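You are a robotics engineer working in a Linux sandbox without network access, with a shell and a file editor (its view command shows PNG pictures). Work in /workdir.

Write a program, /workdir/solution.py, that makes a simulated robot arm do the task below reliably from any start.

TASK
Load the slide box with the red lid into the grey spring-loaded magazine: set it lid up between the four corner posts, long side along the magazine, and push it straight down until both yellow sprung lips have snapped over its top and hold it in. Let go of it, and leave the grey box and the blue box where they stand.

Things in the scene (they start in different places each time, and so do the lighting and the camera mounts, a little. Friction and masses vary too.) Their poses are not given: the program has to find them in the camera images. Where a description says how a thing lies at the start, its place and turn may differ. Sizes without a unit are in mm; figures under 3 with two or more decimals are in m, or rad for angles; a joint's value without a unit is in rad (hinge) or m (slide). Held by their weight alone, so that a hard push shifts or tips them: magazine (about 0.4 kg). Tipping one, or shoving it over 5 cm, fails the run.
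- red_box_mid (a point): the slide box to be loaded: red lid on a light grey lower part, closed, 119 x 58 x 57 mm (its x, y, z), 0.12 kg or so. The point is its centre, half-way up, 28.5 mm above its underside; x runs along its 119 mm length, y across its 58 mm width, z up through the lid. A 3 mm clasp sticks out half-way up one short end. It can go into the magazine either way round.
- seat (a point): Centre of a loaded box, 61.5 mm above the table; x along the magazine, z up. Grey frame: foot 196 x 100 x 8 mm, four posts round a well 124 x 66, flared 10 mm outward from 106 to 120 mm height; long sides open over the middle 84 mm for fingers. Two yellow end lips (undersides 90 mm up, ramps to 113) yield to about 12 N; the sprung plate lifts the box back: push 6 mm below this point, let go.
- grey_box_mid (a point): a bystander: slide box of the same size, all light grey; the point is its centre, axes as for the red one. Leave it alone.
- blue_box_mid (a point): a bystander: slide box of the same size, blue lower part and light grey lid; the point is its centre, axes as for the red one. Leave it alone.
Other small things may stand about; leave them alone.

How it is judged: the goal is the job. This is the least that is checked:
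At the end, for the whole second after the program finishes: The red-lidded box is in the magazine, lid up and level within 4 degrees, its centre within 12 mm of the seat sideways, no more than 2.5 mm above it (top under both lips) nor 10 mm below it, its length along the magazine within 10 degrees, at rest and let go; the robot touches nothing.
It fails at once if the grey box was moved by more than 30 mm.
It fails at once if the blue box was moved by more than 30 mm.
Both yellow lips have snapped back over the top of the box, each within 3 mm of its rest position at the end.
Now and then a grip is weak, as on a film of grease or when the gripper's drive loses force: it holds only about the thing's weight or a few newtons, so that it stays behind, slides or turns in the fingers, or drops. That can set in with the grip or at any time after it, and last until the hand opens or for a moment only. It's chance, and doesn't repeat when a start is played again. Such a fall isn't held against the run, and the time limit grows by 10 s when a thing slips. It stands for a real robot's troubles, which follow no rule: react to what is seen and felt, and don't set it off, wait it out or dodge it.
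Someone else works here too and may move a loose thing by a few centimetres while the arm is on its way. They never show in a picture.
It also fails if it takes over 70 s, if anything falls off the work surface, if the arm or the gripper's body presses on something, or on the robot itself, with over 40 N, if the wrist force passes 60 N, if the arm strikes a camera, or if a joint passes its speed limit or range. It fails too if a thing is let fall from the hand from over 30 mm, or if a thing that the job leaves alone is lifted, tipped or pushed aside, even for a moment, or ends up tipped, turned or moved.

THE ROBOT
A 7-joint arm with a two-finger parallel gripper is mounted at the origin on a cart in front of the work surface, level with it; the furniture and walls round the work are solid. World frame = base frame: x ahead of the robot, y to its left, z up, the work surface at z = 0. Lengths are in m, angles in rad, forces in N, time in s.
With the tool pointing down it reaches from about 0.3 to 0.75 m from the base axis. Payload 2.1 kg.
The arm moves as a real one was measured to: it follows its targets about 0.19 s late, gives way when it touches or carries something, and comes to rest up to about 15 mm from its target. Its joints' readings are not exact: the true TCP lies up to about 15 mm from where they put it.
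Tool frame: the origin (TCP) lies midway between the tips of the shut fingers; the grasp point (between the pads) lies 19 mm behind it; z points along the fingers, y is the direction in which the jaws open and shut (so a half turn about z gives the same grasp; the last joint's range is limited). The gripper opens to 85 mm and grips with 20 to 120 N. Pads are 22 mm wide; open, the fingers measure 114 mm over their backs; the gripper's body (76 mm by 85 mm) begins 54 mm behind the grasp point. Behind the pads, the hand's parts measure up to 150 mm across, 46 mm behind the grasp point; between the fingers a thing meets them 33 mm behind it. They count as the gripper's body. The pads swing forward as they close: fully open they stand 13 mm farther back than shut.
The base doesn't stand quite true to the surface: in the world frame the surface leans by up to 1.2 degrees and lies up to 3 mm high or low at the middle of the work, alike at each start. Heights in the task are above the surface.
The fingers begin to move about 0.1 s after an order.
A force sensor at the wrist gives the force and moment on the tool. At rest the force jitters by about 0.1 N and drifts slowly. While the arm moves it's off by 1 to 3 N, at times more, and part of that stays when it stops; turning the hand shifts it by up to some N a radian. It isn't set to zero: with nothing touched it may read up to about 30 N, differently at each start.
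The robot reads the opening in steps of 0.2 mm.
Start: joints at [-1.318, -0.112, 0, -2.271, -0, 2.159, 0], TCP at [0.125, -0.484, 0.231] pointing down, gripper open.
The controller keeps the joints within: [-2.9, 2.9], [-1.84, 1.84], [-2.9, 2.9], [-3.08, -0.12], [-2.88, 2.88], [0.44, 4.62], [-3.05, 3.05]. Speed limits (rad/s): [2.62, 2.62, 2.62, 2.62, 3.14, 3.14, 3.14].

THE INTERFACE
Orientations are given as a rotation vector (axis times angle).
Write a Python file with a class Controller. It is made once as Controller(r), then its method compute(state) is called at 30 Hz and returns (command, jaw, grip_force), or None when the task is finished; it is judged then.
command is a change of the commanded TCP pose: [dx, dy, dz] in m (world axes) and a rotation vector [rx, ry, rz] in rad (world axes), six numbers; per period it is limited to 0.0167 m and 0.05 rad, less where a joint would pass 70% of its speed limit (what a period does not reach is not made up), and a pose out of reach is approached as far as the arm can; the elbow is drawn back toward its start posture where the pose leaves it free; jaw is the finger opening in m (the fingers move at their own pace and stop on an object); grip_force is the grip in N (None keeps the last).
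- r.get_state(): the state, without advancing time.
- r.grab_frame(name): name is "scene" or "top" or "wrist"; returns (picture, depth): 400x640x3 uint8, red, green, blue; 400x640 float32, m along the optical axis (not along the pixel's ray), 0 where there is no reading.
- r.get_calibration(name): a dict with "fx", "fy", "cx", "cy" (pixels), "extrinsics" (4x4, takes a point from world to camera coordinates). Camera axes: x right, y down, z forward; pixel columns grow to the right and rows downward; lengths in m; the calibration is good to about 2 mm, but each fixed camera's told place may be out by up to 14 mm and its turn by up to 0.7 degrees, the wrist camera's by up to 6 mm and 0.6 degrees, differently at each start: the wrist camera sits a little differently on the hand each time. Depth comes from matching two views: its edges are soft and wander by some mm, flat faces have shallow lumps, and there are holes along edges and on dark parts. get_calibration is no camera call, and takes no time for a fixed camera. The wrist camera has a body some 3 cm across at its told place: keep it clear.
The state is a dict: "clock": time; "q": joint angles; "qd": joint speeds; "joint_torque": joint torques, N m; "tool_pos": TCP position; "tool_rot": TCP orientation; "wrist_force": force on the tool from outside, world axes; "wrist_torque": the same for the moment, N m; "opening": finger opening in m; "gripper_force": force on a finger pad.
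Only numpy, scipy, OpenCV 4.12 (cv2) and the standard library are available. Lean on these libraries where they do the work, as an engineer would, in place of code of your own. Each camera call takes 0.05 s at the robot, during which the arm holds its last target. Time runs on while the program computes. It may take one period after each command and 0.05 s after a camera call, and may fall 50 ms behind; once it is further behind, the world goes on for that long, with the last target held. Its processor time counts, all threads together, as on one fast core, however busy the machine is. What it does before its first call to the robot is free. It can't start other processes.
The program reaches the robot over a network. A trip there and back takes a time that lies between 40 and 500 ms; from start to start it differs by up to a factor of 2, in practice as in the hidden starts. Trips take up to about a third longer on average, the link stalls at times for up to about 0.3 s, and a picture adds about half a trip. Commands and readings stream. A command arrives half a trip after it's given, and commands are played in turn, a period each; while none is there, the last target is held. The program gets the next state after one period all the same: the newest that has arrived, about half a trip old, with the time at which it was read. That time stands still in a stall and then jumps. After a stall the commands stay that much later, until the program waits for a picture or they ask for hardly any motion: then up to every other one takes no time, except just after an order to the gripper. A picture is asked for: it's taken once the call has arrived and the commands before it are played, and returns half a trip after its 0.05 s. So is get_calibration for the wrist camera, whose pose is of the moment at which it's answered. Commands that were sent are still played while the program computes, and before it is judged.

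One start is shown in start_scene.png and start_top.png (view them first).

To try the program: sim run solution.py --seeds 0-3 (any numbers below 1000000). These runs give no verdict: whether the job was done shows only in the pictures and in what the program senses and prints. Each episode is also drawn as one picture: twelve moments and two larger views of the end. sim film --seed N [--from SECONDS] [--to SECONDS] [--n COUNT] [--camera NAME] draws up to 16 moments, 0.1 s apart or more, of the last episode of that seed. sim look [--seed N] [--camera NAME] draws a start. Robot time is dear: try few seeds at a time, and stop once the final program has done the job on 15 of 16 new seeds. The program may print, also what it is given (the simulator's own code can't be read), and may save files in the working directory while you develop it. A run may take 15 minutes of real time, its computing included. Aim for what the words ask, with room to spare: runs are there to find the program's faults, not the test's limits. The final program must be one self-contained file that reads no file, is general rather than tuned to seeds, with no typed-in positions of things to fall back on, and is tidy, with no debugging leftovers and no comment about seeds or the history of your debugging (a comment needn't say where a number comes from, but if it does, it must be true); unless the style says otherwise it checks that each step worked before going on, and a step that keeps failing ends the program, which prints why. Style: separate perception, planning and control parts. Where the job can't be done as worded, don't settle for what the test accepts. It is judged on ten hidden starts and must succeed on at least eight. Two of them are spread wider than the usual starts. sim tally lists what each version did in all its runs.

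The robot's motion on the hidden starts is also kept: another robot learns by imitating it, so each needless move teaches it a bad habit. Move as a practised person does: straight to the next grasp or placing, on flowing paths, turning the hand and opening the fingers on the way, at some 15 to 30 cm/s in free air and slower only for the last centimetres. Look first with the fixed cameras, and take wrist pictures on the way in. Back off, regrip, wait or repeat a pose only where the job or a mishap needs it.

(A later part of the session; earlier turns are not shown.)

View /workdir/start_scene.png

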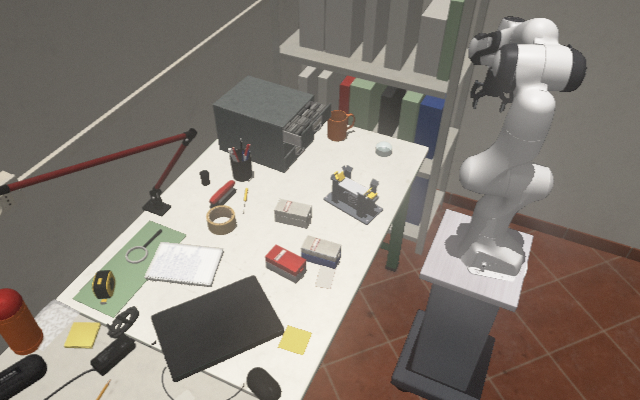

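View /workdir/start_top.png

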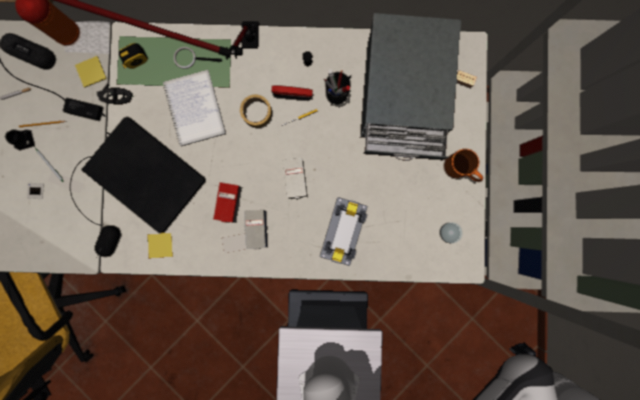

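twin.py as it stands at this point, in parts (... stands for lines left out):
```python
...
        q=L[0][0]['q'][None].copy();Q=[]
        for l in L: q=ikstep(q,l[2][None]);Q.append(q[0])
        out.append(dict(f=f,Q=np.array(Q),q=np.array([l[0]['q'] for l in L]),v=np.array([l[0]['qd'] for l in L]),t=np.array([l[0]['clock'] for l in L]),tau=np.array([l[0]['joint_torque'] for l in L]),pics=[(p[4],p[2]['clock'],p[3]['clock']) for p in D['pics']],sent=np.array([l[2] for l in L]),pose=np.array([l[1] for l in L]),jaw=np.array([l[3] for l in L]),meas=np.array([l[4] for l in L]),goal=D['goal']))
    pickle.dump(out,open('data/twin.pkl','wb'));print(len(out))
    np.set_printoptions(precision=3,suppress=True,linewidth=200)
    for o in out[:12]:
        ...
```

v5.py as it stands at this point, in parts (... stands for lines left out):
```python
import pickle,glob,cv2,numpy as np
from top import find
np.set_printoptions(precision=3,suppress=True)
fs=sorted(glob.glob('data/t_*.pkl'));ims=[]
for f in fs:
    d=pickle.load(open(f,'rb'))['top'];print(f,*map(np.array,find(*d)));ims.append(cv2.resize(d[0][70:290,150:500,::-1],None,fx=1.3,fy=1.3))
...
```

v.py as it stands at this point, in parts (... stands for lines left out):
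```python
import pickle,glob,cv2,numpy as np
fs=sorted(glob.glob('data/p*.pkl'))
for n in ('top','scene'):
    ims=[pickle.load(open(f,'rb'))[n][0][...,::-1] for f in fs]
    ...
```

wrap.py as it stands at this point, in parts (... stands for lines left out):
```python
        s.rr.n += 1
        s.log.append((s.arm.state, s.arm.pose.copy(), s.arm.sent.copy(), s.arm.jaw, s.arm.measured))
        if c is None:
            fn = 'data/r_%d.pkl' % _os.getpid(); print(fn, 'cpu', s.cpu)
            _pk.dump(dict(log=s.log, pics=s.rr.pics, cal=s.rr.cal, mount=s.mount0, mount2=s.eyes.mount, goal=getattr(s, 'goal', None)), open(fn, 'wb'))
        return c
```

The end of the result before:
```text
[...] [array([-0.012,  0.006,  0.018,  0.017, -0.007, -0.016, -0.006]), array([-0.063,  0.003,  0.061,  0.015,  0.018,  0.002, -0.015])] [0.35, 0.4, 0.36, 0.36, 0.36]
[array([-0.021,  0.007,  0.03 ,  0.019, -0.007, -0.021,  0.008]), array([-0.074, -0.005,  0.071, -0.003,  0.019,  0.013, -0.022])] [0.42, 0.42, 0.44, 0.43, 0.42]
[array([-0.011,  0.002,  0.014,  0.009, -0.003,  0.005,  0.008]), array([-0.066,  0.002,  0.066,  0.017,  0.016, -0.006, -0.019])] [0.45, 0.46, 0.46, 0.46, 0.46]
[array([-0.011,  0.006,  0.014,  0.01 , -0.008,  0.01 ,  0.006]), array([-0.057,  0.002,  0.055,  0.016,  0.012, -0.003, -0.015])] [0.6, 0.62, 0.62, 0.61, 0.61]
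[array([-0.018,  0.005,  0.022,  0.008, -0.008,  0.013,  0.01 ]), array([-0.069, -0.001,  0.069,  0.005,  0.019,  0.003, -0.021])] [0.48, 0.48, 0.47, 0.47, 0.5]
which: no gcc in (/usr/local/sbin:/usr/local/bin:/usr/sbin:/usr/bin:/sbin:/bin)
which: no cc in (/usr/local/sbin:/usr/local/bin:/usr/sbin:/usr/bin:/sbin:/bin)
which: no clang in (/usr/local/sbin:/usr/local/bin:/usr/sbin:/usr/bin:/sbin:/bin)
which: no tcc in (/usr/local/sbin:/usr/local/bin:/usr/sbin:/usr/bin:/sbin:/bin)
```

```bash
cd /workdir; cat > twin2.py <<'E'
from twin import *
from scipy.optimize import least_squares
import sys
np.set_printoptions(precision=2,suppress=True,linewidth=200)
P0=np.r_[40,30,50,25,35,25,10, 4,6,5,5,3,2,1, 400,15,37,2, 1.,1.3,1,1.6,1,1,.3, .15,.03]
class Sim:
    def __init__(s,x,q,qdes):
        p=P0*np.exp(x[:len(P0)]);s.kq,s.kd,s.kx,s.f,s.arm,s.tf=p[:7],p[7:14],p[14:18],p[18:25],p[25],p[26];s.w=x[len(P0)]*3;s.b=x[len(P0)+1:len(P0)+3]
        s.q=q.copy();s.v=q*0;s.qf=qdes.copy();s.fr=q*0
    def tick(s,qdes,fz=0,n=3):
        dt=1/30/n;p,R,J,M,Z,O=kin(s.q,True);Jf=J.copy();Jf[:,:3]=np.cross(Z,(p-R[:,:,2]*.1734)[:,None]-O).transpose(0,2,1)
        Jt=Jf.transpose(0,2,1);K=Jt*np.repeat(s.kx[:2],3)@Jf+np.diag(s.kq);D=Jt*np.repeat(s.kx[2:],3)@Jf+np.diag(s.kd);M=M+np.eye(7)*s.arm
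        A=M+dt*D;Ai=np.linalg.inv(A);ext=-Jf[:,2]*s.w+J[:,2]*np.reshape(fz,(-1,1));ext[:,[1,3]]+=s.b
        for _ in range(n):
            s.qf+=(qdes-s.qf)*(1-np.exp(-dt/s.tf))
            b=(M@s.v[...,None])[...,0]+dt*((K@(s.qf-s.q)[...,None])[...,0]+ext)
            v=(Ai@(b+s.fr)[...,None])[...,0]
            for it in range(4):
                for j in range(7):
                    new=np.clip(s.fr[:,j]-v[:,j]/Ai[:,j,j],-s.f[j]*dt,s.f[j]*dt);v+=Ai[:,:,j]*(new-s.fr[:,j])[:,None];s.fr[:,j]=new
            s.v=v;s.q=s.q+dt*v
        return kin(s.q)[:2]
N=66
def segs():
    S=[]
    for o in pickle.load(open('data/twin.pkl','rb')):
        trip=(min(c-b for _,b,c in o['pics'][1:])-.05)/1.5
        for k in (1,2):
            i0=o['pics'][k][0];q=o['q'][i0]
            qd=ikstep(q[None]+np.array([.012,0,-.012,0,0,0,0])*np.sign(q[2]),o['sent'][i0-1][None],0);Q=[];q0=qd[0]
            for i in range(i0,i0+N): qd=ikstep(qd,o['sent'][i][None]);Q.append(qd[0])
            t=o['t'][i0:i0+N+15];t=t-(np.median(t[3:20]-np.arange(3,20)/30)+trip)
            m=o['meas'][i0:i0+N+15];tt=(np.arange(N)+1)/30
            mm=np.array([np.interp(tt,t,m[:,j]) for j in range(6)]).T
            w=(mm[:,2]-o['goal'][2]>.084) if k==2 else np.arange(N)<np.argmax(o['jaw'][i0:]==0)+2
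            S.append(dict(q=q,q0=q0,Q=Q,m=mm,w=w,k=k,sent=o['sent'][i0-1],pose=o['pose'][i0-1],goal=o['goal'] if k==2 else o['pose'][i0+np.argmax(o['jaw'][i0:]==0)],m0=o['meas'][i0]))
    return {k:np.array([s[k] for s in S]) for k in S[0]}
def run(x,S):
    sim=Sim(x,S['q'],S['q0']);out=[sim.tick(S['Q'][:,i]) for i in range(N)]
    return np.stack([o[0] for o in out],1),np.stack([o[1] for o in out],1)
def res(x):
    p,R=run(x,S);e=(p-S['m'][...,:3])*[1e3,1e3,300]
    er=Rot.from_matrix(R.reshape(-1,3,3)@RM.transpose(0,2,1)).as_rotvec().reshape(e.shape)*200
    return np.r_[(np.concatenate([e,er],2)*S['w'][...,None])[:,::2].ravel(),x*2]
S=segs();RM=pose_rotation(S['m'].reshape(-1,6)).as_matrix()
if __name__=='__main__':
    from multiprocessing import Pool
    pool=Pool(4)
    def jac(x):
        r=pool.map(res,[x]+[x+.03*d for d in np.eye(len(x))]);return (np.array(r[1:])-r[0]).T/.03
    r=least_squares(res,np.zeros(len(P0)+3),jac,loss='soft_l1',max_nfev=20,verbose=1);np.save('data/x.npy',r.x)
    print(P0*np.exp(r.x[:len(P0)]),r.x[len(P0):]);p,R=run(r.x,S);e=(p-S['m'][...,:3])*1e3
    for k in (1,2): print(k,np.sqrt((e[S['w']&(S['k']==k)[:,None]]**2).mean(0)))
E
export OMP_NUM_THREADS=1 OPENBLAS_NUM_THREADS=1; time python3 twin2.py
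```

```text
The maximum number of function evaluations is exceeded.
Function evaluations 20, initial cost 2.0826e+03, final cost 5.6460e+02, first-order optimality 3.82e+00.
[ 59.54  12.48  42.89  17.65  11.43  19.08   5.42   5.98   4.18   0.76   2.25   2.21   2.12   1.   321.92   6.98  40.31   1.19   0.45   1.56   0.38   0.61   0.32   0.47   0.16   0.07   0.08] [0.44 1.09 0.02]
1 [0.48 0.77 1.05]
2 [0.4  0.43 1.07]

real	0m20.315s
user	0m52.721s
sys	0m0.300s
```

```bash
cd /workdir; cat > twin3.py <<'E'
from twin2 import *
from solution import timed,moved,UP
x0=np.load('data/x.npy');rng=np.random.default_rng(0)
def cases(k,n=4,rad=(-.04,.02)):
    idx=np.tile(np.flatnonzero(S['k']==k),n);g=S['goal'][idx].copy();u=g[:,:2]/np.linalg.norm(g[:,:2],axis=1)[:,None]
    r=np.random.default_rng(1);a=r.uniform(*rad,len(idx));b=r.uniform(-.025,.025,len(idx))
    g[:,:2]=S['pose'][idx,:2]+u*a[:,None]+u[:,::-1]*[-1,1]*b[:,None];return idx,g,u,a,r.integers(7,13,len(idx))
def trial(k,mk,lead,start,rate=1.8,hs=(.093,.087),fs=1,rad=(-.04,.02),lag=12,gate=None):
    idx,g,u,a,delay=cases(k,rad=rad);n=len(idx);x=x0.copy();x[18:25]+=np.log(fs)
    paths=[mk(S['pose'][i],gg) for i,gg in zip(idx,g)];T=max(map(len,paths));Tm=np.mean([len(p) for p in paths])/30
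    P=np.array([np.vstack([p]+[p[-1]]*(T+8-len(p))) for p in paths]);sim=Sim(x,S['q'][idx],S['q0'][idx]);qd=S['q0'][idx].copy()
    trim=np.zeros((n,6));L=np.zeros((n,6));L[:,:2]=u*lead(a)[:,None];H=[S['pose'][idx]]*40;Ms=[S['m0'][idx]]*14;ar=np.arange(n)
    for t in range(T+8):
        m=np.array(Ms[-14:])[14-delay,ar];on=(t>start)&((m[:,2]-g[:,2]<gate) if gate else np.ones(n,bool))
        E=np.array(H[-40:-lag])-m;e=E[np.argmin(np.linalg.norm(E[...,:3],axis=2),0),ar];e[:,2]=0
        trim=np.where(on[:,None],trim+rate/30*e,trim+.2*(L-trim));H.append(P[:,t]);qd=ikstep(qd,P[:,t]+trim);p,R=sim.tick(qd)
        z=-R[:,:,2];yaw=np.arctan2(R[:,1,0],R[:,0,0]);yaw+=2*np.pi*np.round((g[:,5]-yaw)/2/np.pi);Ms.append(np.c_[p,-z[:,1],z[:,0],yaw])
    M=np.array(Ms);out=''
    for h in hs:
        e=(M[np.argmax(M[:,:,2]-g[:,2]<h,0),ar]-g)[:,:2]*1e3;r=(e*u).sum(1);tn=(e*u[:,::-1]*[-1,1]).sum(1)
        out+=' | h%.3f rad %5.1f±%.1f [%5.1f %4.1f] tan %4.1f±%.1f'%(h,r.mean(),r.std(),r.min(),r.max(),tn.mean(),tn.std())
    return 'T %.2f'%Tm+out,np.c_[a*1e3,r]
def ins(h1,v1,h2,v2): return lambda s,g:timed([s,moved(g,UP*h1),moved(g,UP*h2),moved(g,UP*.06)],np.array([v1,v2,.06]))
cur=lambda a:.0055+.0033*np.tanh(a/.004)
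if __name__=='__main__':
    print('now',trial(2,ins(.121,.11,.081,.065),cur,18)[0])
    o,d=trial(2,ins(.121,.11,.081,.065),lambda a:0*a,99);print('open',o);print(d[np.argsort(d[:,0])][::4].T)
    o,d=trial(2,ins(.121,.07,.081,.045),lambda a:0*a,99);print('open slow',o);print(d[np.argsort(d[:,0])][::4].T)
    o,d=trial(1,lambda s,g:timed([s,moved(g,UP*.074),g],np.array([.13,.09])),lambda a:0*a,99,hs=(.003,.042),rad=(-.03,.05));print('grasp open',o);print(d[np.argsort(d[:,0])][::4].T)
E
export OMP_NUM_THREADS=1 OPENBLAS_NUM_THREADS=1; time python3 twin3.py
```

```text
now T 1.67 | h0.093 rad   1.9±2.8 [ -2.5  8.1] tan  1.8±0.7 | h0.087 rad   1.8±3.0 [ -3.7  7.0] tan  1.5±0.6
open T 1.67 | h0.093 rad  -2.9±2.8 [ -7.3  5.1] tan  2.0±0.6 | h0.087 rad  -3.1±1.8 [ -6.4  2.5] tan  1.9±0.6
[[-39.57 -36.26 -31.96 -30.36 -27.79 -24.39 -23.18 -20.22 -14.6  -11.07  -9.29  -7.53  -3.22  -1.26   3.19   5.21   7.31   9.53  10.13  11.68  15.04  17.7 ]
 [  1.69   0.78  -3.63  -3.84  -3.25  -4.01  -3.9   -3.82  -3.5   -3.53  -3.51  -3.34  -3.33  -3.38  -3.07  -2.87  -3.11  -3.24  -3.23  -5.96  -6.35  -6.02]]
open slow T 2.10 | h0.093 rad  -2.5±2.4 [ -5.9  4.0] tan  2.0±0.6 | h0.087 rad  -2.9±1.3 [ -4.8  1.0] tan  1.9±0.6
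[[-39.57 -36.26 -31.96 -30.36 -27.79 -24.39 -23.18 -20.22 -14.6  -11.07  -9.29  -7.53  -3.22  -1.26   3.19   5.21   7.31   9.53  10.13  11.68  15.04  17.7 ]
 [  0.14   0.35  -3.47  -3.58  -3.1   -3.56  -3.46  -3.4   -3.03  -3.09  -3.1   -2.98  -3.07  -3.16  -2.93  -2.8   -2.95  -3.15  -3.15  -4.84  -4.75  -4.53]]
grasp open T 1.57 | h0.003 rad  -8.2±1.8 [ -9.7 -4.3] tan  0.3±1.0 | h0.042 rad  -7.3±2.4 [ -9.8 -3.3] tan  0.2±0.9
[[-29.43 -25.01 -19.28 -17.15 -13.72  -9.19  -7.57  -3.62   3.87   8.58  10.95  13.3   19.04  21.66  27.59  30.28  33.07  36.04  36.85  38.9   43.38  46.93]
 [ -4.26  -4.26  -4.18  -4.08  -4.31  -4.28  -4.12  -3.3   -3.72  -8.34  -9.82  -9.7   -9.34  -9.2   -9.15  -9.15  -8.96  -9.1   -9.05  -8.99  -8.76  -8.44]]

real	0m7.155s
user	0m6.963s
sys	0m0.152s
```

```bash
cd /workdir; cat > twin4.py <<'E'
from twin3 import *
def ins2(h1,v1,v2,k):
    def f(s,g):
        d=np.linalg.norm((s-g)[:2]);top=(s-g)[2]
        return timed([s,moved(g,UP*min(h1+k*d,top)),moved(g,UP*.085),moved(g,UP*.06)],np.array([v1,v2,.06]))
    return f
lead=lambda a:.004+.0018*np.clip((a-.005)/.008,0,1)
for name,mk in dict(a=ins2(.121,.11,.065,0),b=ins2(.121,.11,.05,.4),c=ins2(.125,.12,.05,.3),d=ins2(.128,.12,.045,.3),e=ins2(.128,.12,.035,.3)).items():
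  for gate in (.11,.1,-1):
    o,d=trial(2,mk,lead,18,gate=gate,hs=(.087,));print(name,gate,o,trial(2,mk,lead,18,gate=gate,fs=1.4,hs=(.087,))[0][6:40],trial(2,mk,lead,18,gate=gate,fs=.7,hs=(.087,))[0][6:40])
  print(d[np.argsort(d[:,0])][::6].T)
gl=lambda a:.0042+.005*np.clip(a/.008,0,1)
for gate in (.07,.055,-1):
    o,d=trial(1,lambda s,g:timed([s,moved(g,UP*.074),g],np.array([.13,.09])),gl,18,gate=gate,hs=(.003,.042),rad=(-.04,.055));print('grasp',gate,o)
print(d[np.argsort(d[:,0])][::6].T)
E
export OMP_NUM_THREADS=1 OPENBLAS_NUM_THREADS=1; time python3 twin4.py
```

```text
a 0.11 T 1.67 | h0.087 rad   0.8±1.3 [ -1.4  5.9] tan  1.8±0.6  | h0.087 rad  -1.2±2.0 [ -5.1  6.  | h0.087 rad   2.4±0.8 [  1.2  4.
a 0.1 T 1.67 | h0.087 rad   0.8±1.3 [ -1.4  5.9] tan  1.9±0.6  | h0.087 rad  -1.2±2.0 [ -5.1  6.  | h0.087 rad   2.4±0.7 [  1.4  4.
a -1 T 1.67 | h0.087 rad   0.8±1.3 [ -1.4  5.9] tan  1.9±0.7  | h0.087 rad  -1.2±2.0 [ -5.1  6.  | h0.087 rad   2.4±0.7 [  1.4  4.
[[-39.57 -35.11 -30.36 -27.09 -23.18 -15.45 -11.07  -8.28  -3.22   0.41   5.21   8.3   10.13  13.13  17.7 ]
 [  4.68   2.18   0.03   0.2    0.2    0.44   0.54   0.56   0.71   1.03   1.01   1.01   2.02  -0.23  -0.24]]
b 0.11 T 1.97 | h0.087 rad   1.0±0.9 [ -0.9  3.1] tan  1.6±0.5  | h0.087 rad  -0.6±1.4 [ -3.5  4.  | h0.087 rad   2.4±1.3 [ -0.1  4.
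b 0.1 T 1.97 | h0.087 rad   1.1±0.6 [ -0.1  2.7] tan  1.9±0.6  | h0.087 rad  -0.9±1.1 [ -3.6  2.  | h0.087 rad   2.7±0.9 [  1.5  4.
b -1 T 1.97 | h0.087 rad   1.1±0.6 [ -0.1  2.7] tan  1.9±0.6  | h0.087 rad  -0.9±1.1 [ -3.6  2.  | h0.087 rad   2.7±0.9 [  1.5  4.
[[-39.57 -35.11 -30.36 -27.09 -23.18 -15.45 -11.07  -8.28  -3.22   0.41   5.21   8.3   10.13  13.13  17.7 ]
 [  0.56   0.69   0.29   0.48   0.54   0.86   0.9    0.9    0.92   1.17   1.13   1.57   2.06   2.43   2.26]]
c 0.11 T 1.97 | h0.087 rad   1.1±1.0 [ -0.9  3.3] tan  1.6±0.5  | h0.087 rad  -0.5±1.3 [ -2.9  3.  | h0.087 rad   2.4±1.2 [ -0.2  4.
c 0.1 T 1.97 | h0.087 rad   1.1±0.7 [  0.3  2.9] tan  1.9±0.6  | h0.087 rad  -0.8±1.1 [ -3.2  2.  | h0.087 rad   2.7±0.9 [  1.5  4.
c -1 T 1.97 | h0.087 rad   1.1±0.7 [  0.3  2.9] tan  1.9±0.6  | h0.087 rad  -0.9±1.1 [ -3.3  2.  | h0.087 rad   2.7±0.9 [  1.5  4.
[[-39.57 -35.11 -30.36 -27.09 -23.18 -15.45 -11.07  -8.28  -3.22   0.41   5.21   8.3   10.13  13.13  17.7 ]
 [  0.58   0.72   0.29   0.49   0.53   0.86   0.9    0.89   0.91   1.14   1.18   1.8    2.04   2.53   2.42]]
d 0.11 T 2.13 | h0.087 rad   1.1±1.3 [ -1.5  3.4] tan  1.5±0.5  | h0.087 rad  -0.3±1.1 [ -2.4  2.  | h0.087 rad   2.4±1.2 [ -0.4  4.
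d 0.1 T 2.13 | h0.087 rad   1.3±0.8 [  0.4  3.1] tan  1.9±0.6  | h0.087 rad  -0.7±0.8 [ -2.7  1.  | h0.087 rad   2.7±0.9 [  1.6  4.
d -1 T 2.13 | h0.087 rad   1.3±0.8 [  0.3  3.1] tan  1.9±0.6  | h0.087 rad  -0.8±0.7 [ -2.8  1.  | h0.087 rad   2.7±0.9 [  1.6  4.
[[-39.57 -35.11 -30.36 -27.09 -23.18 -15.45 -11.07  -8.28  -3.22   0.41   5.21   8.3   10.13  13.13  17.7 ]
 [  0.54   0.58   0.39   0.59   0.65   0.91   0.95   0.93   0.93   1.11   1.26   2.     2.05   2.91   2.99]]
e 0.11 T 2.45 | h0.087 rad   1.0±1.5 [ -2.1  3.4] tan  1.2±0.4  | h0.087 rad   0.2±1.3 [ -2.8  3.  | h0.087 rad   1.9±1.3 [ -1.4  4.
e 0.1 T 2.45 | h0.087 rad   1.4±0.8 [  0.3  3.2] tan  1.8±0.6  | h0.087 rad  -0.5±0.7 [ -2.3  1.  | h0.087 rad   2.9±0.8 [  1.9  4.
e -1 T 2.45 | h0.087 rad   1.4±0.8 [  0.4  3.2] tan  1.9±0.6  | h0.087 rad  -0.6±0.6 [ -2.6  1.  | h0.087 rad   2.8±0.8 [  1.9  4.
[[-39.57 -35.11 -30.36 -27.09 -23.18 -15.45 -11.07  -8.28  -3.22   0.41   5.21   8.3   10.13  13.13  17.7 ]
 [  0.73   0.77   0.62   0.82   0.89   1.     1.02   1.     1.02   1.14   1.33   2.1    2.12   3.04   3.16]]
grasp 0.07 T 1.58 | h0.003 rad   0.4±0.9 [ -2.9  1.8] tan  0.0±0.7 | h0.042 rad  -0.1±0.9 [ -4.8  1.2] tan  0.2±0.9
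grasp 0.055 T 1.58 | h0.003 rad  -0.1±0.9 [ -4.0  1.3] tan  0.1±0.8 | h0.042 rad  -0.1±0.9 [ -4.8  1.2] tan  0.2±0.9
grasp -1 T 1.58 | h0.003 rad  -1.0±1.0 [ -5.4 -0.1] tan  0.3±1.1 | h0.042 rad  -0.1±0.9 [ -4.8  1.2] tan  0.2±0.9
[[-39.33 -32.25 -24.74 -19.55 -13.36  -1.13   5.81  10.22  18.24  23.98  31.58  36.48  39.38  44.12  51.36]
 [ -0.01  -0.     0.04   0.51   0.06  -3.39  -1.92  -0.43  -0.09  -0.12   0.1    0.62   0.23   0.35   1.2 ]]

real	0m36.187s
user	0m35.988s
sys	0m0.159s
```

```bash
cd /workdir; cp solution.py v1.py; cat > edit3.py <<'EOF'
from ed import Ed
e=Ed()
e.rep('''GRIP_FORCE = 80.0
GRASP_DEPTH = 0.039         # of the TCP below the lid
''','''GRIP_FORCE = 60.0
GRASP_DEPTH = 0.039         # of the TCP below the lid
SHALLOW_DEPTH = 0.026       # the same for rolling a toppled box over
REACH = 0.84                # nothing farther from the base is part of the job
''')
e.rep('''def apply(''','''def rolled(angle):
    return frame(rotation=Rotation.from_euler("x", angle).as_matrix())


def apply(''')
e.rep('''    return matrix @ frame((0, 0, height), np.diag([1.0, -1.0, -1.0]))''','''    return matrix @ frame(UP * height) @ rolled(np.pi)''')
e.between('def find_lid(','def find_red(','''def red_face(view, group):
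    """The largest flat face in a group of red points: its frame, length and width, or None.

    The frame's z axis faces the camera. If the face is shorter than the box, its end nearer
    the bottom of the picture is taken to be hidden by the hand.
    """
    centre, normal = fit_plane(view.points[group], view.noise)
    normal *= np.sign(normal @ (view.camera[:3, 3] - centre))
    plane = frame(centre, tilt_to(normal).as_matrix())
    local = apply(np.linalg.inv(plane), view.points[group])
    on_face = np.abs(local[:, 2]) < 1.5 * view.noise
    _, size, angle = cv2.minAreaRect(local[on_face, :2].astype(np.float32))
    picture_down = np.arctan2(*(view.camera[:3, 1] @ plane[:3, :2])[::-1])
    yaw = nearest_turn(np.radians(angle) + (np.pi / 2 if size[0] < size[1] else 0), picture_down,
                       np.pi if max(size) > BOX_WIDTH + 0.012 else np.pi / 2)
    local = apply(flat_frame(0, 0, -yaw), local[on_face])
    low, high = np.percentile(local[:, :2], [0.3, 99.7], axis=0)
    (length, width), (x, y) = high - low, (low + high) / 2
    if length < BOX_LENGTH - 0.005:
        if view.at_top_edge[group][on_face].any():
            return None
        x = low[0] + BOX_LENGTH / 2
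    return plane @ flat_frame(0, 0, yaw) @ frame((x, y, 0)), length, width


def lid_from_rim(view, rim, width):
    """The lid's frame from its long rim, which the grey lower part adjoins on one side."""
    x, y, z = apply(np.linalg.inv(rim), view.points).T
    flush = (np.abs(x) < 0.05) & (np.abs(z) < 1.5 * view.noise)
    on_rim = np.sum(flush & (np.abs(y) < width / 2))
    for side in (-1, 1):
        if np.sum(flush & (np.abs(side * y + width / 2 + 0.017) < 0.014)) > 0.5 * on_rim:
            return rim @ frame((0, side * width / 2, -BOX_WIDTH / 2)) @ rolled(-side * np.pi / 2)
    return None


def red_groups(view, least):
    """Index arrays of the red things on or just above the work surface."""
    x, y, z = view.points.T
    red = np.flatnonzero(view.red & (z > 0.003) & (z < 0.4) & (np.hypot(x, y) < REACH))
    return [red[group] for group in clusters(view.points[red], 0.012, least)]


def find_lid(view, least_length=BOX_LENGTH - 0.02):
    """The frame of the middle of the red lid's top, however the box lies, or None."""
    faces = [face for face in (red_face(view, group) for group in red_groups(view, 150))
             if face and least_length < face[1] < BOX_LENGTH + 0.015]
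    if not faces:
        return None
    face, _, width = min(faces, key=lambda found: abs(found[2] - BOX_WIDTH))
    if abs(width - BOX_WIDTH) < 0.010:
        return face
    return lid_from_rim(view, face, width) if 0.012 < width < BOX_HEIGHT / 2 + 0.005 else None


def top_face(lid):
    """The box's uppermost long face. If that is a side, its y axis points to the lid."""
    centre = lid @ frame(-UP * BOX_HEIGHT / 2)
    face = max((centre @ rolled(k * np.pi / 2) @ frame(UP * BOX_HEIGHT / 2) for k in range(4)),
               key=lambda option: option[2, 2])
    return face @ flat_frame(0, 0, np.pi) if face[:3, 1] @ lid[:3, 2] < -0.5 else face


''')
e.between('def find_red(','def highest_corner','''def find_red(view):
    """Where the largest red thing lies, even if it is only partly seen, or None."""
    groups = red_groups(view, 60)
    return view.points[max(groups, key=len), :2].mean(axis=0) if groups else None


def sits_well(view, lid):
    """Whether the held box is central, deep and straight enough to be pushed home."""
    hand = np.linalg.inv(lid) @ view.hand
    body = apply(hand, np.array([0, 0, -0.073]))
    return abs(body[0]) < 0.018 and hand[2, 3] < -0.016 and hand[2, 2] < -0.985


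''')
e.rep("points = points[np.hypot(*points[:, :2].T) < 0.9]","points = points[np.hypot(*points[:, :2].T) < REACH]")
e.rep("        self.report = (len(matched) / len(points), on_lip.sum(), [p.sum() for p in on_posts])\n","")
e.rep('''        matched = apply(np.linalg.inv(magazine), points[fit.fun < 0.0015])
        x, y, z = matched.T
''','''        _, y, z = apply(np.linalg.inv(magazine), points[fit.fun < 0.0015]).T
''')
e.between('# Upright cylinders','def timed(','''# Spheres round the hand and the held box, in the tool frame: x, y, z, radius.
FINGERS = np.array([[0, side * y, z, radius] for side in (-1, 1)
                    for y, z, radius in ((0.042, -0.021, 0.016), (0.052, -0.079, 0.024))])
WRIST = np.array([[0, 0, -0.114, 0.044], [-0.071, 0.005, -0.145, 0.025],
                  [0, 0, -0.215, 0.055], [0.04, 0.04, -0.210, 0.035]])
FOREARM = np.array([[0, 0, -0.30, 0.10]])
HELD_BOX = np.array([[x, y, BOX_HEIGHT - GRASP_DEPTH - 0.02, 0.02]
                     for x, y in product((-0.044, 0, 0.044), (-0.014, 0.014))])
HAND = np.vstack([FINGERS, WRIST])
HAND_WITH_BOX = np.vstack([HAND, HELD_BOX])

FREE_SPEED, NEAR_SPEED, PUSH_SPEED, TURN_SPEED = 0.26, 0.09, 0.06, 1.1


''')
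e.between('    def __init__(self, view, lid):','''    @staticmethod
    def wrist_angle''','''    def __init__(self, view, lid):
        points = view.points[view.points[:, 0] > 0.25]      # leaves out the robot itself
        on_box = np.all(np.abs(apply(np.linalg.inv(lid), points)[:, :2])
                        < [BOX_LENGTH / 2 + 0.012, BOX_WIDTH / 2 + 0.012], axis=1)
        cells = ((points[:, :2] - self.CORNER) / self.CELL).astype(int)
        inside = np.all((cells >= 0) & (cells < self.SHAPE), axis=1)
        heights = np.full(self.SHAPE, -1.0)
        np.maximum.at(heights, tuple(cells[inside].T), np.where(on_box, 0, points[:, 2])[inside])
        self.room = np.array([self.distances(heights < (k + 0.6) * self.LAYER)
                              for k in range(self.LAYERS)])
        bare = ndimage.binary_closing(heights > -0.012, iterations=3) & (heights < 0.012)
        self.bare_room = self.distances(bare)

    def distances(self, free):
        return np.minimum(cv2.distanceTransform(np.uint8(free), cv2.DIST_L2, 5) * self.CELL, 0.2)

    def cells(self, points):
        return list(np.moveaxis((points[..., :2] - self.CORNER) / self.CELL - 0.5, -1, 0))

    def crowding(self, poses, body):
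        """For each pose, by how much the body comes nearer to things than it should."""
        poses, radius = np.atleast_2d(poses), body[:, 3]
        centres = poses[:, None, :3] + body[:, :3] @ pose_rotation(poses).inv().as_matrix()
        layer = (centres[..., 2] - radius - self.TOP_MARGIN) / self.LAYER - 0.6
        room = ndimage.map_coordinates(self.room, [layer, *self.cells(centres)], order=1,
                                       mode="nearest")
        return np.maximum(self.SIDE_MARGIN - (room - radius).min(axis=1), 0)

''')
e.rep("HAND[4:]","WRIST")
e.rep("0.016 + ahead","0.013 + ahead")
e.between('''    @staticmethod
    def grip(''',None,'''    @staticmethod
    def grip(view, face, depth, preferred):
        """How far behind the face's middle to grip and how wide to open, or None if hemmed in."""
        x, y, z = apply(np.linalg.inv(face), view.points[view.in_camera[:, 2] > 0.16][::3]).T
        y, z = np.abs(y), z + depth                         # z is now the height above the TCP
        beside = (y > BOX_WIDTH / 2 + 0.005) & (z > -0.003)
        finger = np.interp(z, [0.042, 0.061], [0.015, 0.035])       # thickness at that height
        options = []
        for behind in (preferred, *np.arange(-0.042, 0.0421, 0.006)):
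            if np.sum((z > 0.068) & (np.hypot(x + behind, y) < 0.044)) > 8:
                continue
            gaps = np.sort((y - finger)[beside & (np.abs(x + behind) < 0.018)])
            opening = min(2 * (gaps[8] - 0.005), FULL_OPENING) if len(gaps) > 8 else FULL_OPENING
            if opening > BOX_WIDTH + 0.003:
                cost = abs(behind - preferred) + 4 * max(0.070 - opening, 0)
                options.append((cost, behind, max(opening, BOX_WIDTH + 0.007)))
        return min(options)[1:] if options else None

    def free_place(self, start, hand_on_face, roll):
        """The nearest bare place to set the held box down, rolled onto an edge by the angle.

        Returns the arm's pose for it and the lid's frame once the box has come to rest.
        """
        hand = rolled(roll) @ frame((0, BOX_WIDTH / 2, BOX_HEIGHT)) @ hand_on_face
        lies = frame((0, -BOX_WIDTH / 2 if roll else BOX_WIDTH / 2, BOX_HEIGHT))
        grid = np.array(list(product(np.arange(0.42, 0.71, 0.02), np.arange(-0.8, 0.81, 0.05))))
        places = grid[:, :1] * np.c_[np.cos(grid[:, 1]), np.sin(grid[:, 1]), np.zeros(len(grid))]
        footprint = np.array(list(product((-0.04, 0, 0.04), (0.01, lies[1, 3]), (0,))))
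        options = []
        for yaw in np.arange(12) * np.pi / 6:
            edge = flat_frame(0, 0, yaw)
            poses = frame_pose(edge @ hand, 0) + np.pad(places, ((0, 0), (0, 3)))
            poses[:, 5] = nearest_turn(poses[:, 5], grid[:, 1], 2 * np.pi)
            wrist = np.hypot(*(places + apply(edge @ hand, FOREARM[0, :3]))[:, :2].T)
            bare = ndimage.map_coordinates(
                self.bare_room, self.cells(places[:, None] + apply(edge, footprint)), order=1)
            trouble = (self.crowding(poses, np.vstack([HAND, FOREARM]))
                       + np.maximum(0.075 - bare.min(axis=1), 0)
                       + np.maximum(np.abs(wrist - 0.51) - 0.13, 0)
                       + np.maximum(np.abs(grid[:, 1] - poses[:, 5]) - 2.2, 0))
            cost = (np.linalg.norm(poses[:, :2] - start[:2], axis=1)
                    + 0.08 * np.abs(poses[:, 5] - start[5]) + 30 * trouble)
            best = np.argmin(cost)
            options.append((cost[best], poses[best], frame(places[best]) @ edge @ lies))
        return min(options, key=lambda option: option[0])[1:]

    @staticmethod
    def descent(start, grasp):
        """Lines up with the grasp on the way down and covers the rest along the hand's axis."""
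        back = -pose_frame(grasp)[:3, 2]
        drop = (start - grasp)[:3] @ back
        slow = min(GRASP_DEPTH + 0.035, drop)
        stops = [moved(grasp, back * rise) for rise in (max(slow, 0.6 * drop), slow, 0)]
        return timed([start, *stops], np.array([0.14, 0.16, NEAR_SPEED]))

    @staticmethod
    def insertion(start, end):
        """Lines up well above the posts, slowest as the box passes the peaks of the lips."""
        lined_up = min(0.146 + 0.3 * np.linalg.norm((start - end)[:2]), (start - end)[2])
        stops = [moved(end, UP * rise) for rise in (lined_up, 0.106, 0)]
        return timed([start, *stops], np.array([0.12, 0.05, PUSH_SPEED]))


# ------------------------------------------------------------------------------- control

class Arm:
    """Streams poses to the arm and trims away the error that its joints' friction leaves."""

    TRIM_RATE = 1.8
    TRIM_LIMIT = np.array([0.012, 0.012, 0.0, 0.035, 0.035, 0.035])
    LAG_TICKS = 12

    def __init__(self, state):
        self.state = state
        self.pose = frame_pose(tool_frame(state), 0.0)      # where the hand should be
        self.sent = self.pose.copy()                        # what the arm has been told
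        self.trim = np.zeros(6)
        self.jaw = FULL_OPENING
        self.recent = deque([self.pose] * 40, maxlen=40)
        self.lifts = deque([state["wrist_force"][2]], maxlen=5)
        self.free_lift = self.lifts[0]

    def sense(self, state):
        self.state = state
        self.lifts.append(state["wrist_force"][2])

    @property
    def measured(self):
        return frame_pose(tool_frame(self.state), self.pose[5])

    @property
    def holding(self):
        return abs(self.state["opening"] - BOX_WIDTH) < 0.006

    @property
    def gripping_firmly(self):
        return self.holding and self.state["gripper_force"] > GRIP_FORCE / 2

    @property
    def resistance(self):
        """The lasting upward force on the hand since the last descent began."""
        return np.median(self.lifts) - self.free_lift

    def resync(self):
        """At rest and unloaded, write off whatever motion the arm's limits have swallowed."""
        error = self.measured - self.sent
        if np.linalg.norm(error[:3]) > 0.022 or np.linalg.norm(error[3:]) > 0.07:
            self.pose, self.sent, self.trim = self.measured, self.measured, np.zeros(6)

    def command(self, pose):
        self.pose = pose
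        self.recent.append(pose)
        step = pose + self.trim - self.sent
        step /= max(1, np.linalg.norm(step[:3]) / 0.014, np.linalg.norm(step[3:]) / 0.045)
        turn = pose_rotation(self.sent + step) * pose_rotation(self.sent).inv()
        self.sent = self.sent + step
        return np.r_[step[:3], turn.as_rotvec()]

    def steer(self):
        """Trim the error across the path, which does not depend on the link's delay."""
        errors = np.array(self.recent)[:-self.LAG_TICKS] - self.measured
        error = errors[np.argmin(np.linalg.norm(errors[:, :3], axis=1))]
        self.trim = np.clip(self.trim + self.TRIM_RATE * PERIOD * error,
                            -self.TRIM_LIMIT, self.TRIM_LIMIT)

    def follow(self, path, stop=lambda: False, trimming=lambda: None):
        """Play the path; returns False, after braking, if the stop condition came true."""
        for pose in path:
            if stop():
                speed = self.recent[-1] - self.recent[-2]
                for share in (0.75, 0.5, 0.25):
                    yield self.command(self.pose + share * speed)
                return False
            trimming()
            yield self.command(pose)
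        return True

    def travel(self, path, stop=lambda: False):
        """Follow a path through free air, where the trim is not needed."""
        def fade():
            self.trim *= 0.95
        return (yield from self.follow(path, stop, fade))

    def descend(self, path, stop, steer_within=0.0, reaching_lead=0.0):
        """Follow a path from rest down to a goal that must be met closely.

        Friction holds the descending hand some mm toward the base, and by reaching_lead more
        if it first has to reach outward. That is allowed for from the start; feedback takes
        over within the given distance of the goal, when the hand has lined up.
        """
        goal = path[-1]
        outward = goal[:2] / np.linalg.norm(goal[:2])
        reaching = np.interp((goal - self.pose)[:2] @ outward, [-0.003, 0.006], [0, reaching_lead])
        lead = np.r_[outward * (0.004 + reaching), 0, 0, 0, 0]

        def trimming():
            if np.linalg.norm((self.measured - goal)[:3]) < steer_within:
                self.steer()
            else:
                self.trim += 0.2 * (lead - self.trim)
        self.free_lift = self.lifts[-1]
        return (yield from self.follow(path, stop, trimming))

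    def hold(self, seconds, until=lambda: False):
        """Stay put; returns whether the condition came true in that time."""
        for _ in range(round(seconds / PERIOD)):
            if until():
                return True
            yield self.command(self.pose)
        return False

    def close(self):
        """Returns whether the fingers have the box firmly."""
        self.jaw = 0.0
        return (yield from self.hold(1.5, lambda: self.gripping_firmly))

    def release(self, opening):
        """Take the load off the arm while the fingers open, so that it does not spring down."""
        relaxed = self.pose.copy()
        relaxed[2] = max(relaxed[2], self.measured[2] + 0.002 if self.resistance > 4 else -np.inf)
        path = timed([self.pose, relaxed], 0.15, blend=0.15)
        yield from self.follow(path[:3])
        self.jaw = opening
        yield from self.follow(path[3:])
        if not (yield from self.hold(3.0, lambda: self.state["opening"] > BOX_WIDTH + 0.004)):
            raise GiveUp("the fingers do not open")


class Controller:
    """Runs the job as a coroutine that yields one command per period."""

    ATTEMPTS = 6
    CLOSE_LOOK, WIDE_LOOK = 0.068, 0.17     # heights of the TCP above the box
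    GIVE = 0.021                            # how far the arm yields to the magazine's springs
    ROLL = np.radians(56)                   # far enough for the box to tip on by itself

    def __init__(self, robot):
        self.eyes = Perception(robot)
        self.robot = robot
        self.arm = Arm(robot.get_state())
        self.planner = None
        self.magazine = None        # best guess at the magazine's frame
        self.box = None             # best guess at the frame of the box's top
        self.viewpoint = None       # from where the box is to be looked at next
        self.grasp = None           # the pose and the opening with which the box was taken
        self.job = self.run()

    def compute(self, state):
        self.arm.sense(state)
        command = next(self.job, None)
        return None if command is None else (command, self.arm.jaw, GRIP_FORCE)

    def run(self):
        try:
            self.survey()
            view, lid = yield from self.sight_box()
            # The top camera errs much alike at the magazine, but the box may also have moved.
            self.magazine[:2, 3] += np.clip(0.6 * (lid - self.box)[:2, 3], -0.015, 0.015)
            for _ in range(self.ATTEMPTS):
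                try:
                    yield from self.handle(view, lid)
                except Mishap as reason:
                    print(f"Trying again: {reason}.")
                view, lid = yield from self.sight_box()
                self.sight_magazine(view)
                if in_well(lid, self.magazine) and lips_hold(view, self.magazine, lid):
                    print("Done: the box is seated and both lips are over its lid.")
                    return
            raise GiveUp(f"the box is not seated after {self.ATTEMPTS} attempts")
        except GiveUp as reason:
            print(f"Stopped: {reason}.")

    # Looking

    def survey(self):
        for _ in range(3):
            view = self.eyes.from_above()
            self.box, self.magazine = find_lid(view), find_lips(view)
            if self.box is not None and self.magazine is not None:
                self.planner = Planner(view, self.box)
                yaw, _ = self.planner.choose_turns(self.arm.pose, self.box, self.magazine)
                self.viewpoint = self.planner.box_viewpoint(self.box, yaw, self.CLOSE_LOOK)
                return
        raise GiveUp("the top camera does not show both the red box and the magazine")

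    def look(self, under_load=False):
        yield from self.arm.hold(0.1 if under_load else 0.23)
        view = self.eyes.from_wrist()
        self.arm.sense(self.robot.get_state())
        if not under_load:
            self.arm.resync()
        return view

    def sight_box(self):
        """Go and look at the box, from farther off if it is not where it was expected."""
        arm, planner = self.arm, self.planner
        for search in range(4):
            yield from arm.travel(planner.transit(arm.pose, self.viewpoint, HAND, lift=0.12))
            view = yield from self.look()
            lid = find_lid(view)
            if lid is not None:
                return view, lid
            red = find_red(view)
            if red is None:
                red = find_red(self.eyes.from_above())
            if red is not None:
                self.box = flat_frame(*red, 0, BOX_HEIGHT)
            self.viewpoint = planner.box_viewpoint(self.box, arm.pose[5],
                                                   self.WIDE_LOOK + 0.03 * search)
        raise GiveUp("the red box cannot be found")

    def sight_magazine(self, view):
        magazine = self.eyes.model.locate(view, self.magazine, reach=0.06)
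        if magazine is not None:
            self.magazine = magazine
        return magazine is not None

    def look_at_held_box(self, under_load=False):
        view = yield from self.look(under_load)
        self.check_grip()
        lid = find_lid(view, least_length=0.04)
        return view, None if lid is None else facing(lid, self.arm.pose[5])

    # Handling

    def handle(self, view, lid):
        """Take the box as it lies and bring it as far toward its seat as that grip allows."""
        self.box = face = top_face(lid)
        if face[2, 2] < 0.7:
            raise GiveUp("the box stands on its end")
        lid_up = face[:3, 2] @ lid[:3, 2] > 0.5
        yaw, load_yaw = self.planner.choose_turns(self.arm.pose, face, self.magazine, turn_cost=3)
        hand_on_face = yield from self.pick(view, face, yaw,
                                            GRASP_DEPTH if lid_up else SHALLOW_DEPTH)
        if not lid_up:
            yield from self.set_down(hand_on_face, self.ROLL)
            raise Mishap("the box had toppled and has been rolled over")
        if not in_well(lid, self.magazine):
            if abs(hand_on_face[0, 3]) > 0.014:
                yield from self.set_down(hand_on_face)
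                raise Mishap("the box was hemmed in and has been moved into the open")
            yield from self.carry_and_insert(hand_on_face, load_yaw)
        yield from self.press_home()
        yield from self.arm.release(FULL_OPENING)
        x, y, z, _, _, yaw = self.arm.pose
        self.box = self.magazine @ frame(UP * SEATED_LID)
        self.viewpoint = np.array([x, y, max(z + 0.09, SEATED_LID + 0.08), 0, 0, yaw])

    def pick(self, view, face, yaw, depth):
        """Grip the box by its top face; returns the hand's frame in the frame of that face."""
        arm, planner = self.arm, self.planner
        self.viewpoint = planner.box_viewpoint(face, yaw, self.CLOSE_LOOK)
        if abs(yaw - arm.pose[5]) > 0.7 or np.linalg.norm((face - view.hand)[:2, 3]) > 0.09:
            raise Mishap("the box needs a closer look")
        ahead = facing(face, yaw)
        # A grip a little behind the middle lets the camera see down past the box's end.
        preferred = np.clip(self.eyes.mount[0, 3] + BOX_LENGTH / 2 + 0.014, 0, 0.008)
        grip = ((0, FULL_OPENING) if in_well(face, self.magazine)
                else planner.grip(view, ahead, depth, preferred))
        if grip is None:
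            raise GiveUp("there is no room for the fingers beside the box")
        behind, opening = grip
        hand = hand_over(ahead @ frame((-behind, 0, 0)), -depth)
        self.grasp = view.pose_for(hand, yaw), opening
        arm.jaw = opening
        if not (yield from arm.descend(planner.descent(arm.pose, self.grasp[0]),
                                       lambda: arm.resistance > 8,
                                       steer_within=0.055, reaching_lead=0.005)):
            raise Mishap("the fingers met something on the way down")
        yield from self.take_hold()
        return np.linalg.inv(face) @ hand

    def take_hold(self):
        if not (yield from self.arm.close()):
            yield from self.arm.release(self.grasp[1])
            raise Mishap("the fingers did not get a firm grip")

    def check_grip(self):
        """If the box has left the fingers, prepare to look for it where it must lie."""
        arm = self.arm
        if arm.holding:
            return
        arm.jaw = FULL_OPENING
        here = arm.measured
        stayed_behind = np.linalg.norm((here - self.grasp[0])[:3]) < 0.07
        if not stayed_behind:
            self.box = flat_frame(*here[:2], here[5], BOX_HEIGHT)
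            self.viewpoint = self.planner.box_viewpoint(self.box, here[5], self.WIDE_LOOK)
        raise Mishap("the box slipped out of the fingers")

    def carry(self, goal):
        """Carry the box to the goal. A grip that goes weak at lift-off is taken anew."""
        arm = self.arm
        grasp, opening = self.grasp
        for regrips_left in (2, 1, 0):
            def failing():
                lifting_off = np.linalg.norm((arm.pose - grasp)[:3]) < 0.015
                return not (arm.gripping_firmly if lifting_off and regrips_left else arm.holding)
            arrived = yield from arm.travel(
                self.planner.transit(arm.pose, goal, HAND_WITH_BOX, lift=0.085), failing)
            self.check_grip()
            if arrived:
                return
            print("The grip is weak: taking it anew.")
            yield from arm.follow(timed([arm.pose, grasp], NEAR_SPEED, blend=0.2))
            yield from arm.release(min(opening, BOX_WIDTH + 0.012))
            yield from self.take_hold()

    def carry_and_insert(self, hand_on_lid, yaw):
        """Bring the box above the magazine, line it up by sight and push it in."""
        vantages = [(0, 0), (0.04, 0.035), (0.04, -0.035)]      # rise and shift ahead
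        for _ in range(4):
            yield from self.carry(self.planner.magazine_viewpoint(self.magazine, yaw, *vantages[0]))
            view, lid = yield from self.look_at_held_box()
            if lid is None:
                break
            hand_on_lid = np.linalg.inv(lid) @ view.hand
            if not sits_well(view, lid):
                break
            if not self.sight_magazine(view):
                vantages.append(vantages.pop(0))
            elif (yield from self.insert(self.seated_pose(view, lid, facing(self.magazine, yaw)))):
                return
            else:
                print("The box caught on the magazine's rim: lining it up again.")
                vantages = [(0, 0), (0.04, 0.035), (0.04, -0.035)]
        yield from self.set_down(hand_on_lid)
        raise Mishap("the box could not be lined up with this grip and has been set down")

    def seated_pose(self, view, lid, magazine):
        """The arm's pose with the held box pushed home."""
        home = magazine @ frame(UP * (SEATED_LID - OVERTRAVEL))
        return view.pose_for(home @ np.linalg.inv(lid) @ view.hand, self.arm.pose[5])

    def insert(self, seated):
        """Lower the box between the posts and push; returns False if it caught on the rim."""
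        arm = self.arm

        def at_rim():
            return arm.measured[2] - seated[2] > 0.078

        arrived = yield from arm.descend(
            self.planner.insertion(arm.pose, moved(seated, -UP * self.GIVE)),
            lambda: arm.resistance > (12 if at_rim() else 24) or not arm.holding,
            steer_within=0.1 + self.GIVE)
        self.check_grip()
        return arrived or not at_rim()

    def press_home(self):
        """Check that the lid is below the lips, and push on while it is not."""
        arm = self.arm
        for _ in range(3):
            view, lid = yield from self.look_at_held_box(under_load=True)
            if lid is None or highest_corner(lid) < SEATED_LID - 0.001 or arm.resistance > 26:
                return
            end = self.seated_pose(view, lid, flat_frame(*lid[:2, 3], heading(lid)))
            end[2] = min(end[2] - self.GIVE, arm.pose[2] - 0.006)
            yield from arm.follow(timed([arm.pose, end], PUSH_SPEED),
                                  lambda: arm.resistance > 24 or not arm.holding)

    def set_down(self, hand_on_face, roll=0.0):
        """Put the box on a bare patch; if rolled, on an edge from which it tips onward."""
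        arm, planner = self.arm, self.planner
        place, box = planner.free_place(arm.pose, hand_on_face, roll)
        yield from self.carry(moved(place, UP * 0.09))
        yield from arm.hold(0.3)
        path = timed([arm.pose, moved(place, UP * 0.025), moved(place, -UP * 0.008)],
                     np.array([NEAR_SPEED, 0.03]))
        yield from arm.descend(path, lambda: arm.resistance > 5 or not arm.holding)
        yield from arm.hold(0.3)
        yield from arm.release(BOX_WIDTH + 0.010)
        withdrawn = moved(arm.pose, -pose_frame(arm.pose)[:3, 2] * 0.06)
        yield from arm.travel(timed([arm.pose, withdrawn], NEAR_SPEED))
        arm.jaw = FULL_OPENING
        self.box = box
        yaw, _ = planner.choose_turns(arm.pose, box, self.magazine)
        self.viewpoint = planner.box_viewpoint(box, yaw, self.CLOSE_LOOK + 0.03)
''')
e.save()
EOF
python3 edit3.py
cat >> wrap.py <<'E'
    def seated_pose(s, view, lid, magazine):
        g = super().seated_pose(view, lid, magazine)
        if lid[2, 3] > .18: s.goal = g
        return g
    def look_at_held_box(s, under_load=False):
        v, l = yield from super().look_at_held_box(under_load)
        if l is None: print('held: None')
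        elif under_load: print('  bottom t %.1f lid %.4f top %.4f F %.1f' % (s.arm.state['clock'], l[2, 3], highest_corner(l), s.arm.resistance))
        else: h = np.linalg.inv(v.hand) @ l; print('  held t %.1f' % s.arm.state['clock'], h[:3, 3], 'pitch %.3f' % h[2, 0])
        return v, l
    def sight_box(s):
        v, l = yield from super().sight_box()
        print('  box t %.1f' % s.arm.state['clock'], l[:3, 3], 'n', l[:3, 2], 'top %.4f' % highest_corner(l), 'off', (l - s.box)[:2, 3])
        return v, l
    def sight_magazine(s, v):
        m = s.magazine; r = super().sight_magazine(v); print('  mag', r, (s.magazine - m)[:2, 3]); return r
    def take_hold(s):
        yield from super().take_hold(); print('  grasp err', s.arm.measured - s.grasp[0], 'open', s.grasp[1])
E
cat > off2.py <<'E'
import pickle,glob,time,sys
from solution import *
from twin import ikstep,kin
np.set_printoptions(precision=3,suppress=True,linewidth=200)
for f in sorted(glob.glob('data/t_*.pkl')+glob.glob('data/p*.pkl')):
    im,d,c=pickle.load(open(f,'rb'))['top'];t=time.process_time()
    v=View(im,d,c,np.linalg.inv(c['extrinsics']),.005);lid,m=find_lid(v),find_lips(v)
    P=Planner(v,lid);s=np.r_[.125,-.484,.23,0,0,-1.318];y,ly=P.choose_turns(s,lid,m);a=P.box_viewpoint(lid,y,.068);p=P.transit(s,a,HAND);t1=time.process_time()
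    q=np.array([[-1.318,-.112,0,-2.271,0,2.159,0]])
    for x in p: q=ikstep(q,x[None])
    hof=hand_over(np.eye(4) if np.random.rand()<.5 else flat_frame(0,0,np.pi),-.026);t2=time.process_time()
    pl,b=P.free_place(a,hof,np.radians(56));t3=time.process_time();Q=[q[0]]
    for x in np.vstack([P.transit(a,moved(pl,UP*.09),HAND_WITH_BOX,.085),timed([moved(pl,UP*.09),pl],.06)]): q=ikstep(q,x[None]);Q.append(q[0])
    print(f[5:11],'z %.3f'%a[2],pl,'crowd %.3f'%P.crowding(pl,np.vstack([HAND,FOREARM]))[0],Q[-1],'vmax %.2f'%(abs(np.diff(Q,axis=0)).max()*30),'cpu %.2f %.2f'%(t1-t,t3-t2))
for k in (1754,1753,1796,1805):
    D=pickle.load(open('data/r_%d.pkl'%k,'rb'))
    for n,(im,d),a,b,i in D['pics'][2:5]:
        if n=='top': continue
        v=WristView(im,d,D['cal']['wrist'],tool_frame(b),D['mount2']);l=find_lid(v)
        if l is None: print(k,None);continue
        fc=top_face(l);print(k,l[:3,3],l[:3,2],'face',fc[:3,3],fc[:3,2],Planner.grip(v,facing(fc,heading(v.hand)),.039 if l[2,2]>.7 else .026,.003))
E
OMP_NUM_THREADS=1 OPENBLAS_NUM_THREADS=1 python3 off2.py
```

```text
p0_888 z 0.125 [ 0.65   0.033  0.041 -0.    -0.977 -1.571] crowd 0.000 [-0.033  0.761  0.134 -2.357  0.129  4.099  1.456] vmax 1.03 cpu 0.15 0.04
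p1_890 z 0.125 [ 0.421  0.298  0.041 -0.489 -0.846  1.047] crowd 0.000 [ 0.87   0.432  0.117 -2.318 -1.402  2.095  1.107] vmax 1.02 cpu 0.11 0.05
p2_886 z 0.124 [0.614 0.326 0.041 0.977 0.    0.   ] crowd 0.000 [ 0.051  0.75   0.212 -1.776  1.232  2.268 -0.771] vmax 1.01 cpu 0.11 0.02
p3_889 z 0.124 [ 0.649  0.245  0.041 -0.489 -0.846  1.047] crowd 0.000 [ 0.587  0.665 -0.014 -1.902 -1.582  2.318  0.856] vmax 1.23 cpu 0.09 0.04
p4_922 z 0.125 [ 0.427  0.217  0.041 -0.846 -0.489  0.524] crowd 0.000 [ 0.783  0.503  0.098 -2.177 -1.029  1.919  1.124] vmax 1.16 cpu 0.09 0.05
p5_925 z 0.123 [ 0.628  0.104  0.041 -0.846 -0.489  0.524] crowd 0.000 [ 0.449  0.669  0.022 -1.888 -1.266  2.075  0.89 ] vmax 0.82 cpu 0.11 0.04
t_1205 z 0.125 [ 0.549  0.061  0.041 -0.489 -0.846 -2.094] crowd 0.000 [ 0.257  0.354  0.07  -2.45  -2.06   2.34   4.337] vmax 1.93 cpu 0.11 0.03
t_1206 z 0.124 [ 0.618  0.27   0.041 -0.489 -0.846  1.047] crowd 0.000 [ 0.674  0.642 -0.031 -1.943 -1.531  2.287  0.879] vmax 1.98 cpu 0.12 0.04
t_1207 z 0.124 [ 0.486  0.308  0.041 -0.489 -0.846  1.047] crowd 0.000 [ 0.843  0.511  0.042 -2.174 -1.432  2.15   1.019] vmax 1.57 cpu 0.12 0.04
t_1208 z 0.124 [ 0.435 -0.03   0.041  0.846 -0.489 -0.524] crowd 0.000 [-0.48   0.299 -0.03  -2.55   1.396  2.132 -1.223] vmax 2.62 cpu 0.12 0.03
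t_1237 z 0.124 [ 0.64   0.264  0.041  0.846 -0.489 -0.524] crowd 0.006 [-0.807  1.219  1.069 -2.162  0.045  3.31   0.112] vmax 1.92 cpu 0.11 0.03
t_1240 z 0.126 [ 0.428  0.005  0.041 -0.489  0.846  2.094] crowd 0.000 [ 0.065  0.762  0.149 -1.671 -0.349  1.459 -1.724] vmax 1.03 cpu 0.12 0.03
t_1243 z 0.124 [ 0.434 -0.192  0.041  0.489 -0.846 -1.047] crowd 0.000 [-0.509  0.316 -0.276 -2.543  1.658  2.134 -1.207] vmax 1.98 cpu 0.11 0.03
t_1246 z 0.125 [ 0.514  0.257  0.041 -0.489 -0.846  1.047] crowd 0.000 [ 0.716  0.477  0.05  -2.234 -1.556  2.201  1.044] vmax 1.81 cpu 0.10 0.04
t_1269 z 0.124 [ 0.677  0.139  0.041 -0.    -0.977  1.571] crowd 0.000 [ 0.22   0.561  0.012 -2.045 -2.702  2.672  1.299] vmax 17.78 cpu 0.10 0.04
t_1272 z 0.123 [ 0.632  0.072  0.041 -0.846 -0.489  0.524] crowd 0.000 [ 0.476  0.649 -0.072 -1.931 -1.275  2.152  0.888] vmax 1.52 cpu 0.11 0.03
t_1275 z 0.125 [0.404 0.407 0.041 0.977 0.    0.   ] crowd 0.000 [ 0.417  0.423  0.124 -2.332  1.802  2.359 -1.125] vmax 1.95 cpu 0.11 0.04
t_1278 z 0.124 [ 0.599  0.118  0.041  0.489 -0.846 -1.047] crowd 0.000 [-0.12   0.428  0.219 -2.309  2.546  2.569 -1.389] vmax 5.62 cpu 0.12 0.04
t_1301 z 0.124 [ 0.668  0.11   0.041 -0.846 -0.489  0.524] crowd 0.000 [ 0.469  0.753 -0.022 -1.741 -1.221  2.084  0.809] vmax 1.12 cpu 0.12 0.04
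t_1304 z 0.125 [0.437 0.201 0.041 0.846 0.489 0.524] crowd 0.013 [-0.131  0.563  0.174 -2.082  0.798  1.93  -1.056] vmax 1.84 cpu 0.11 0.04
t_1307 z 0.125 [ 0.661  0.202  0.041  0.489 -0.846 -1.047] crowd 0.000 [-0.181  0.838  0.358 -2.221 -0.304  3.913  1.308] vmax 1.64 cpu 0.11 0.04
t_1310 z 0.123 [ 0.647  0.066  0.041 -0.    -0.977 -1.571] crowd 0.000 [ 0.432  0.778 -0.276 -2.363  0.102  4.067  1.8  ] vmax 2.55 cpu 0.11 0.04
t_1335 z 0.125 [ 0.418  0.051  0.041 -0.977  0.    -0.   ] crowd 0.000 [ 0.456  0.467  0.1   -2.236 -0.874  1.869  1.204] vmax 1.18 cpu 0.12 0.05
t_1338 z 0.125 [ 0.614  0.039  0.041 -0.846 -0.489  0.524] crowd 0.000 [ 0.32   0.591  0.048 -2.031 -1.393  2.133  0.947] vmax 0.72 cpu 0.13 0.05
1754 [0.567 0.016 0.061] [0.037 0.162 0.986] face [0.567 0.016 0.061] [0.037 0.162 0.986] None
1754 [0.567 0.023 0.061] [0.034 0.164 0.986] face [0.567 0.023 0.061] [0.034 0.164 0.986] None
1754 [0.567 0.023 0.061] [0.035 0.161 0.986] face [0.567 0.023 0.061] [0.035 0.161 0.986] None
1753 [0.632 0.154 0.029] [0.776 0.63  0.001] face [0.61  0.136 0.058] [-0.001  0.001  1.   ] (0.003, 0.085)
1753 [0.634 0.157 0.029] [0.786 0.618 0.008] face [0.611 0.139 0.057] [-0.005 -0.007  1.   ] (0.003, 0.085)
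1753 [0.634 0.156 0.029] [ 0.78   0.626 -0.006] face [0.612 0.138 0.058] [0.005 0.003 1.   ] (0.003, 0.085)
1796 [ 0.429 -0.207  0.154] [-0.262 -0.824  0.503] face [ 0.433 -0.168  0.164] [-0.126  0.546  0.828] (0.003, 0.085)
1796 [ 0.428 -0.216  0.138] [-0.326 -0.931  0.163] face [ 0.432 -0.183  0.161] [-0.19   0.233  0.954] (0.003, 0.085)
1796 [ 0.428 -0.215  0.138] [-0.315 -0.934  0.168] face [ 0.432 -0.182  0.161] [-0.19   0.235  0.953] (0.003, 0.085)
1805 [0.589 0.13  0.029] [-0.186  0.982 -0.009] face [0.594 0.103 0.058] [-0.002  0.008  1.   ] (0.003, 0.085)
1805 [0.592 0.132 0.029] [-0.185  0.983  0.014] face [0.597 0.103 0.057] [ 0.003 -0.014  1.   ] (0.003, 0.085)
1805 [0.591 0.131 0.029] [-0.191  0.982  0.009] face [0.596 0.102 0.058] [ 0.001 -0.009  1.   ] (0.003, 0.085)
```

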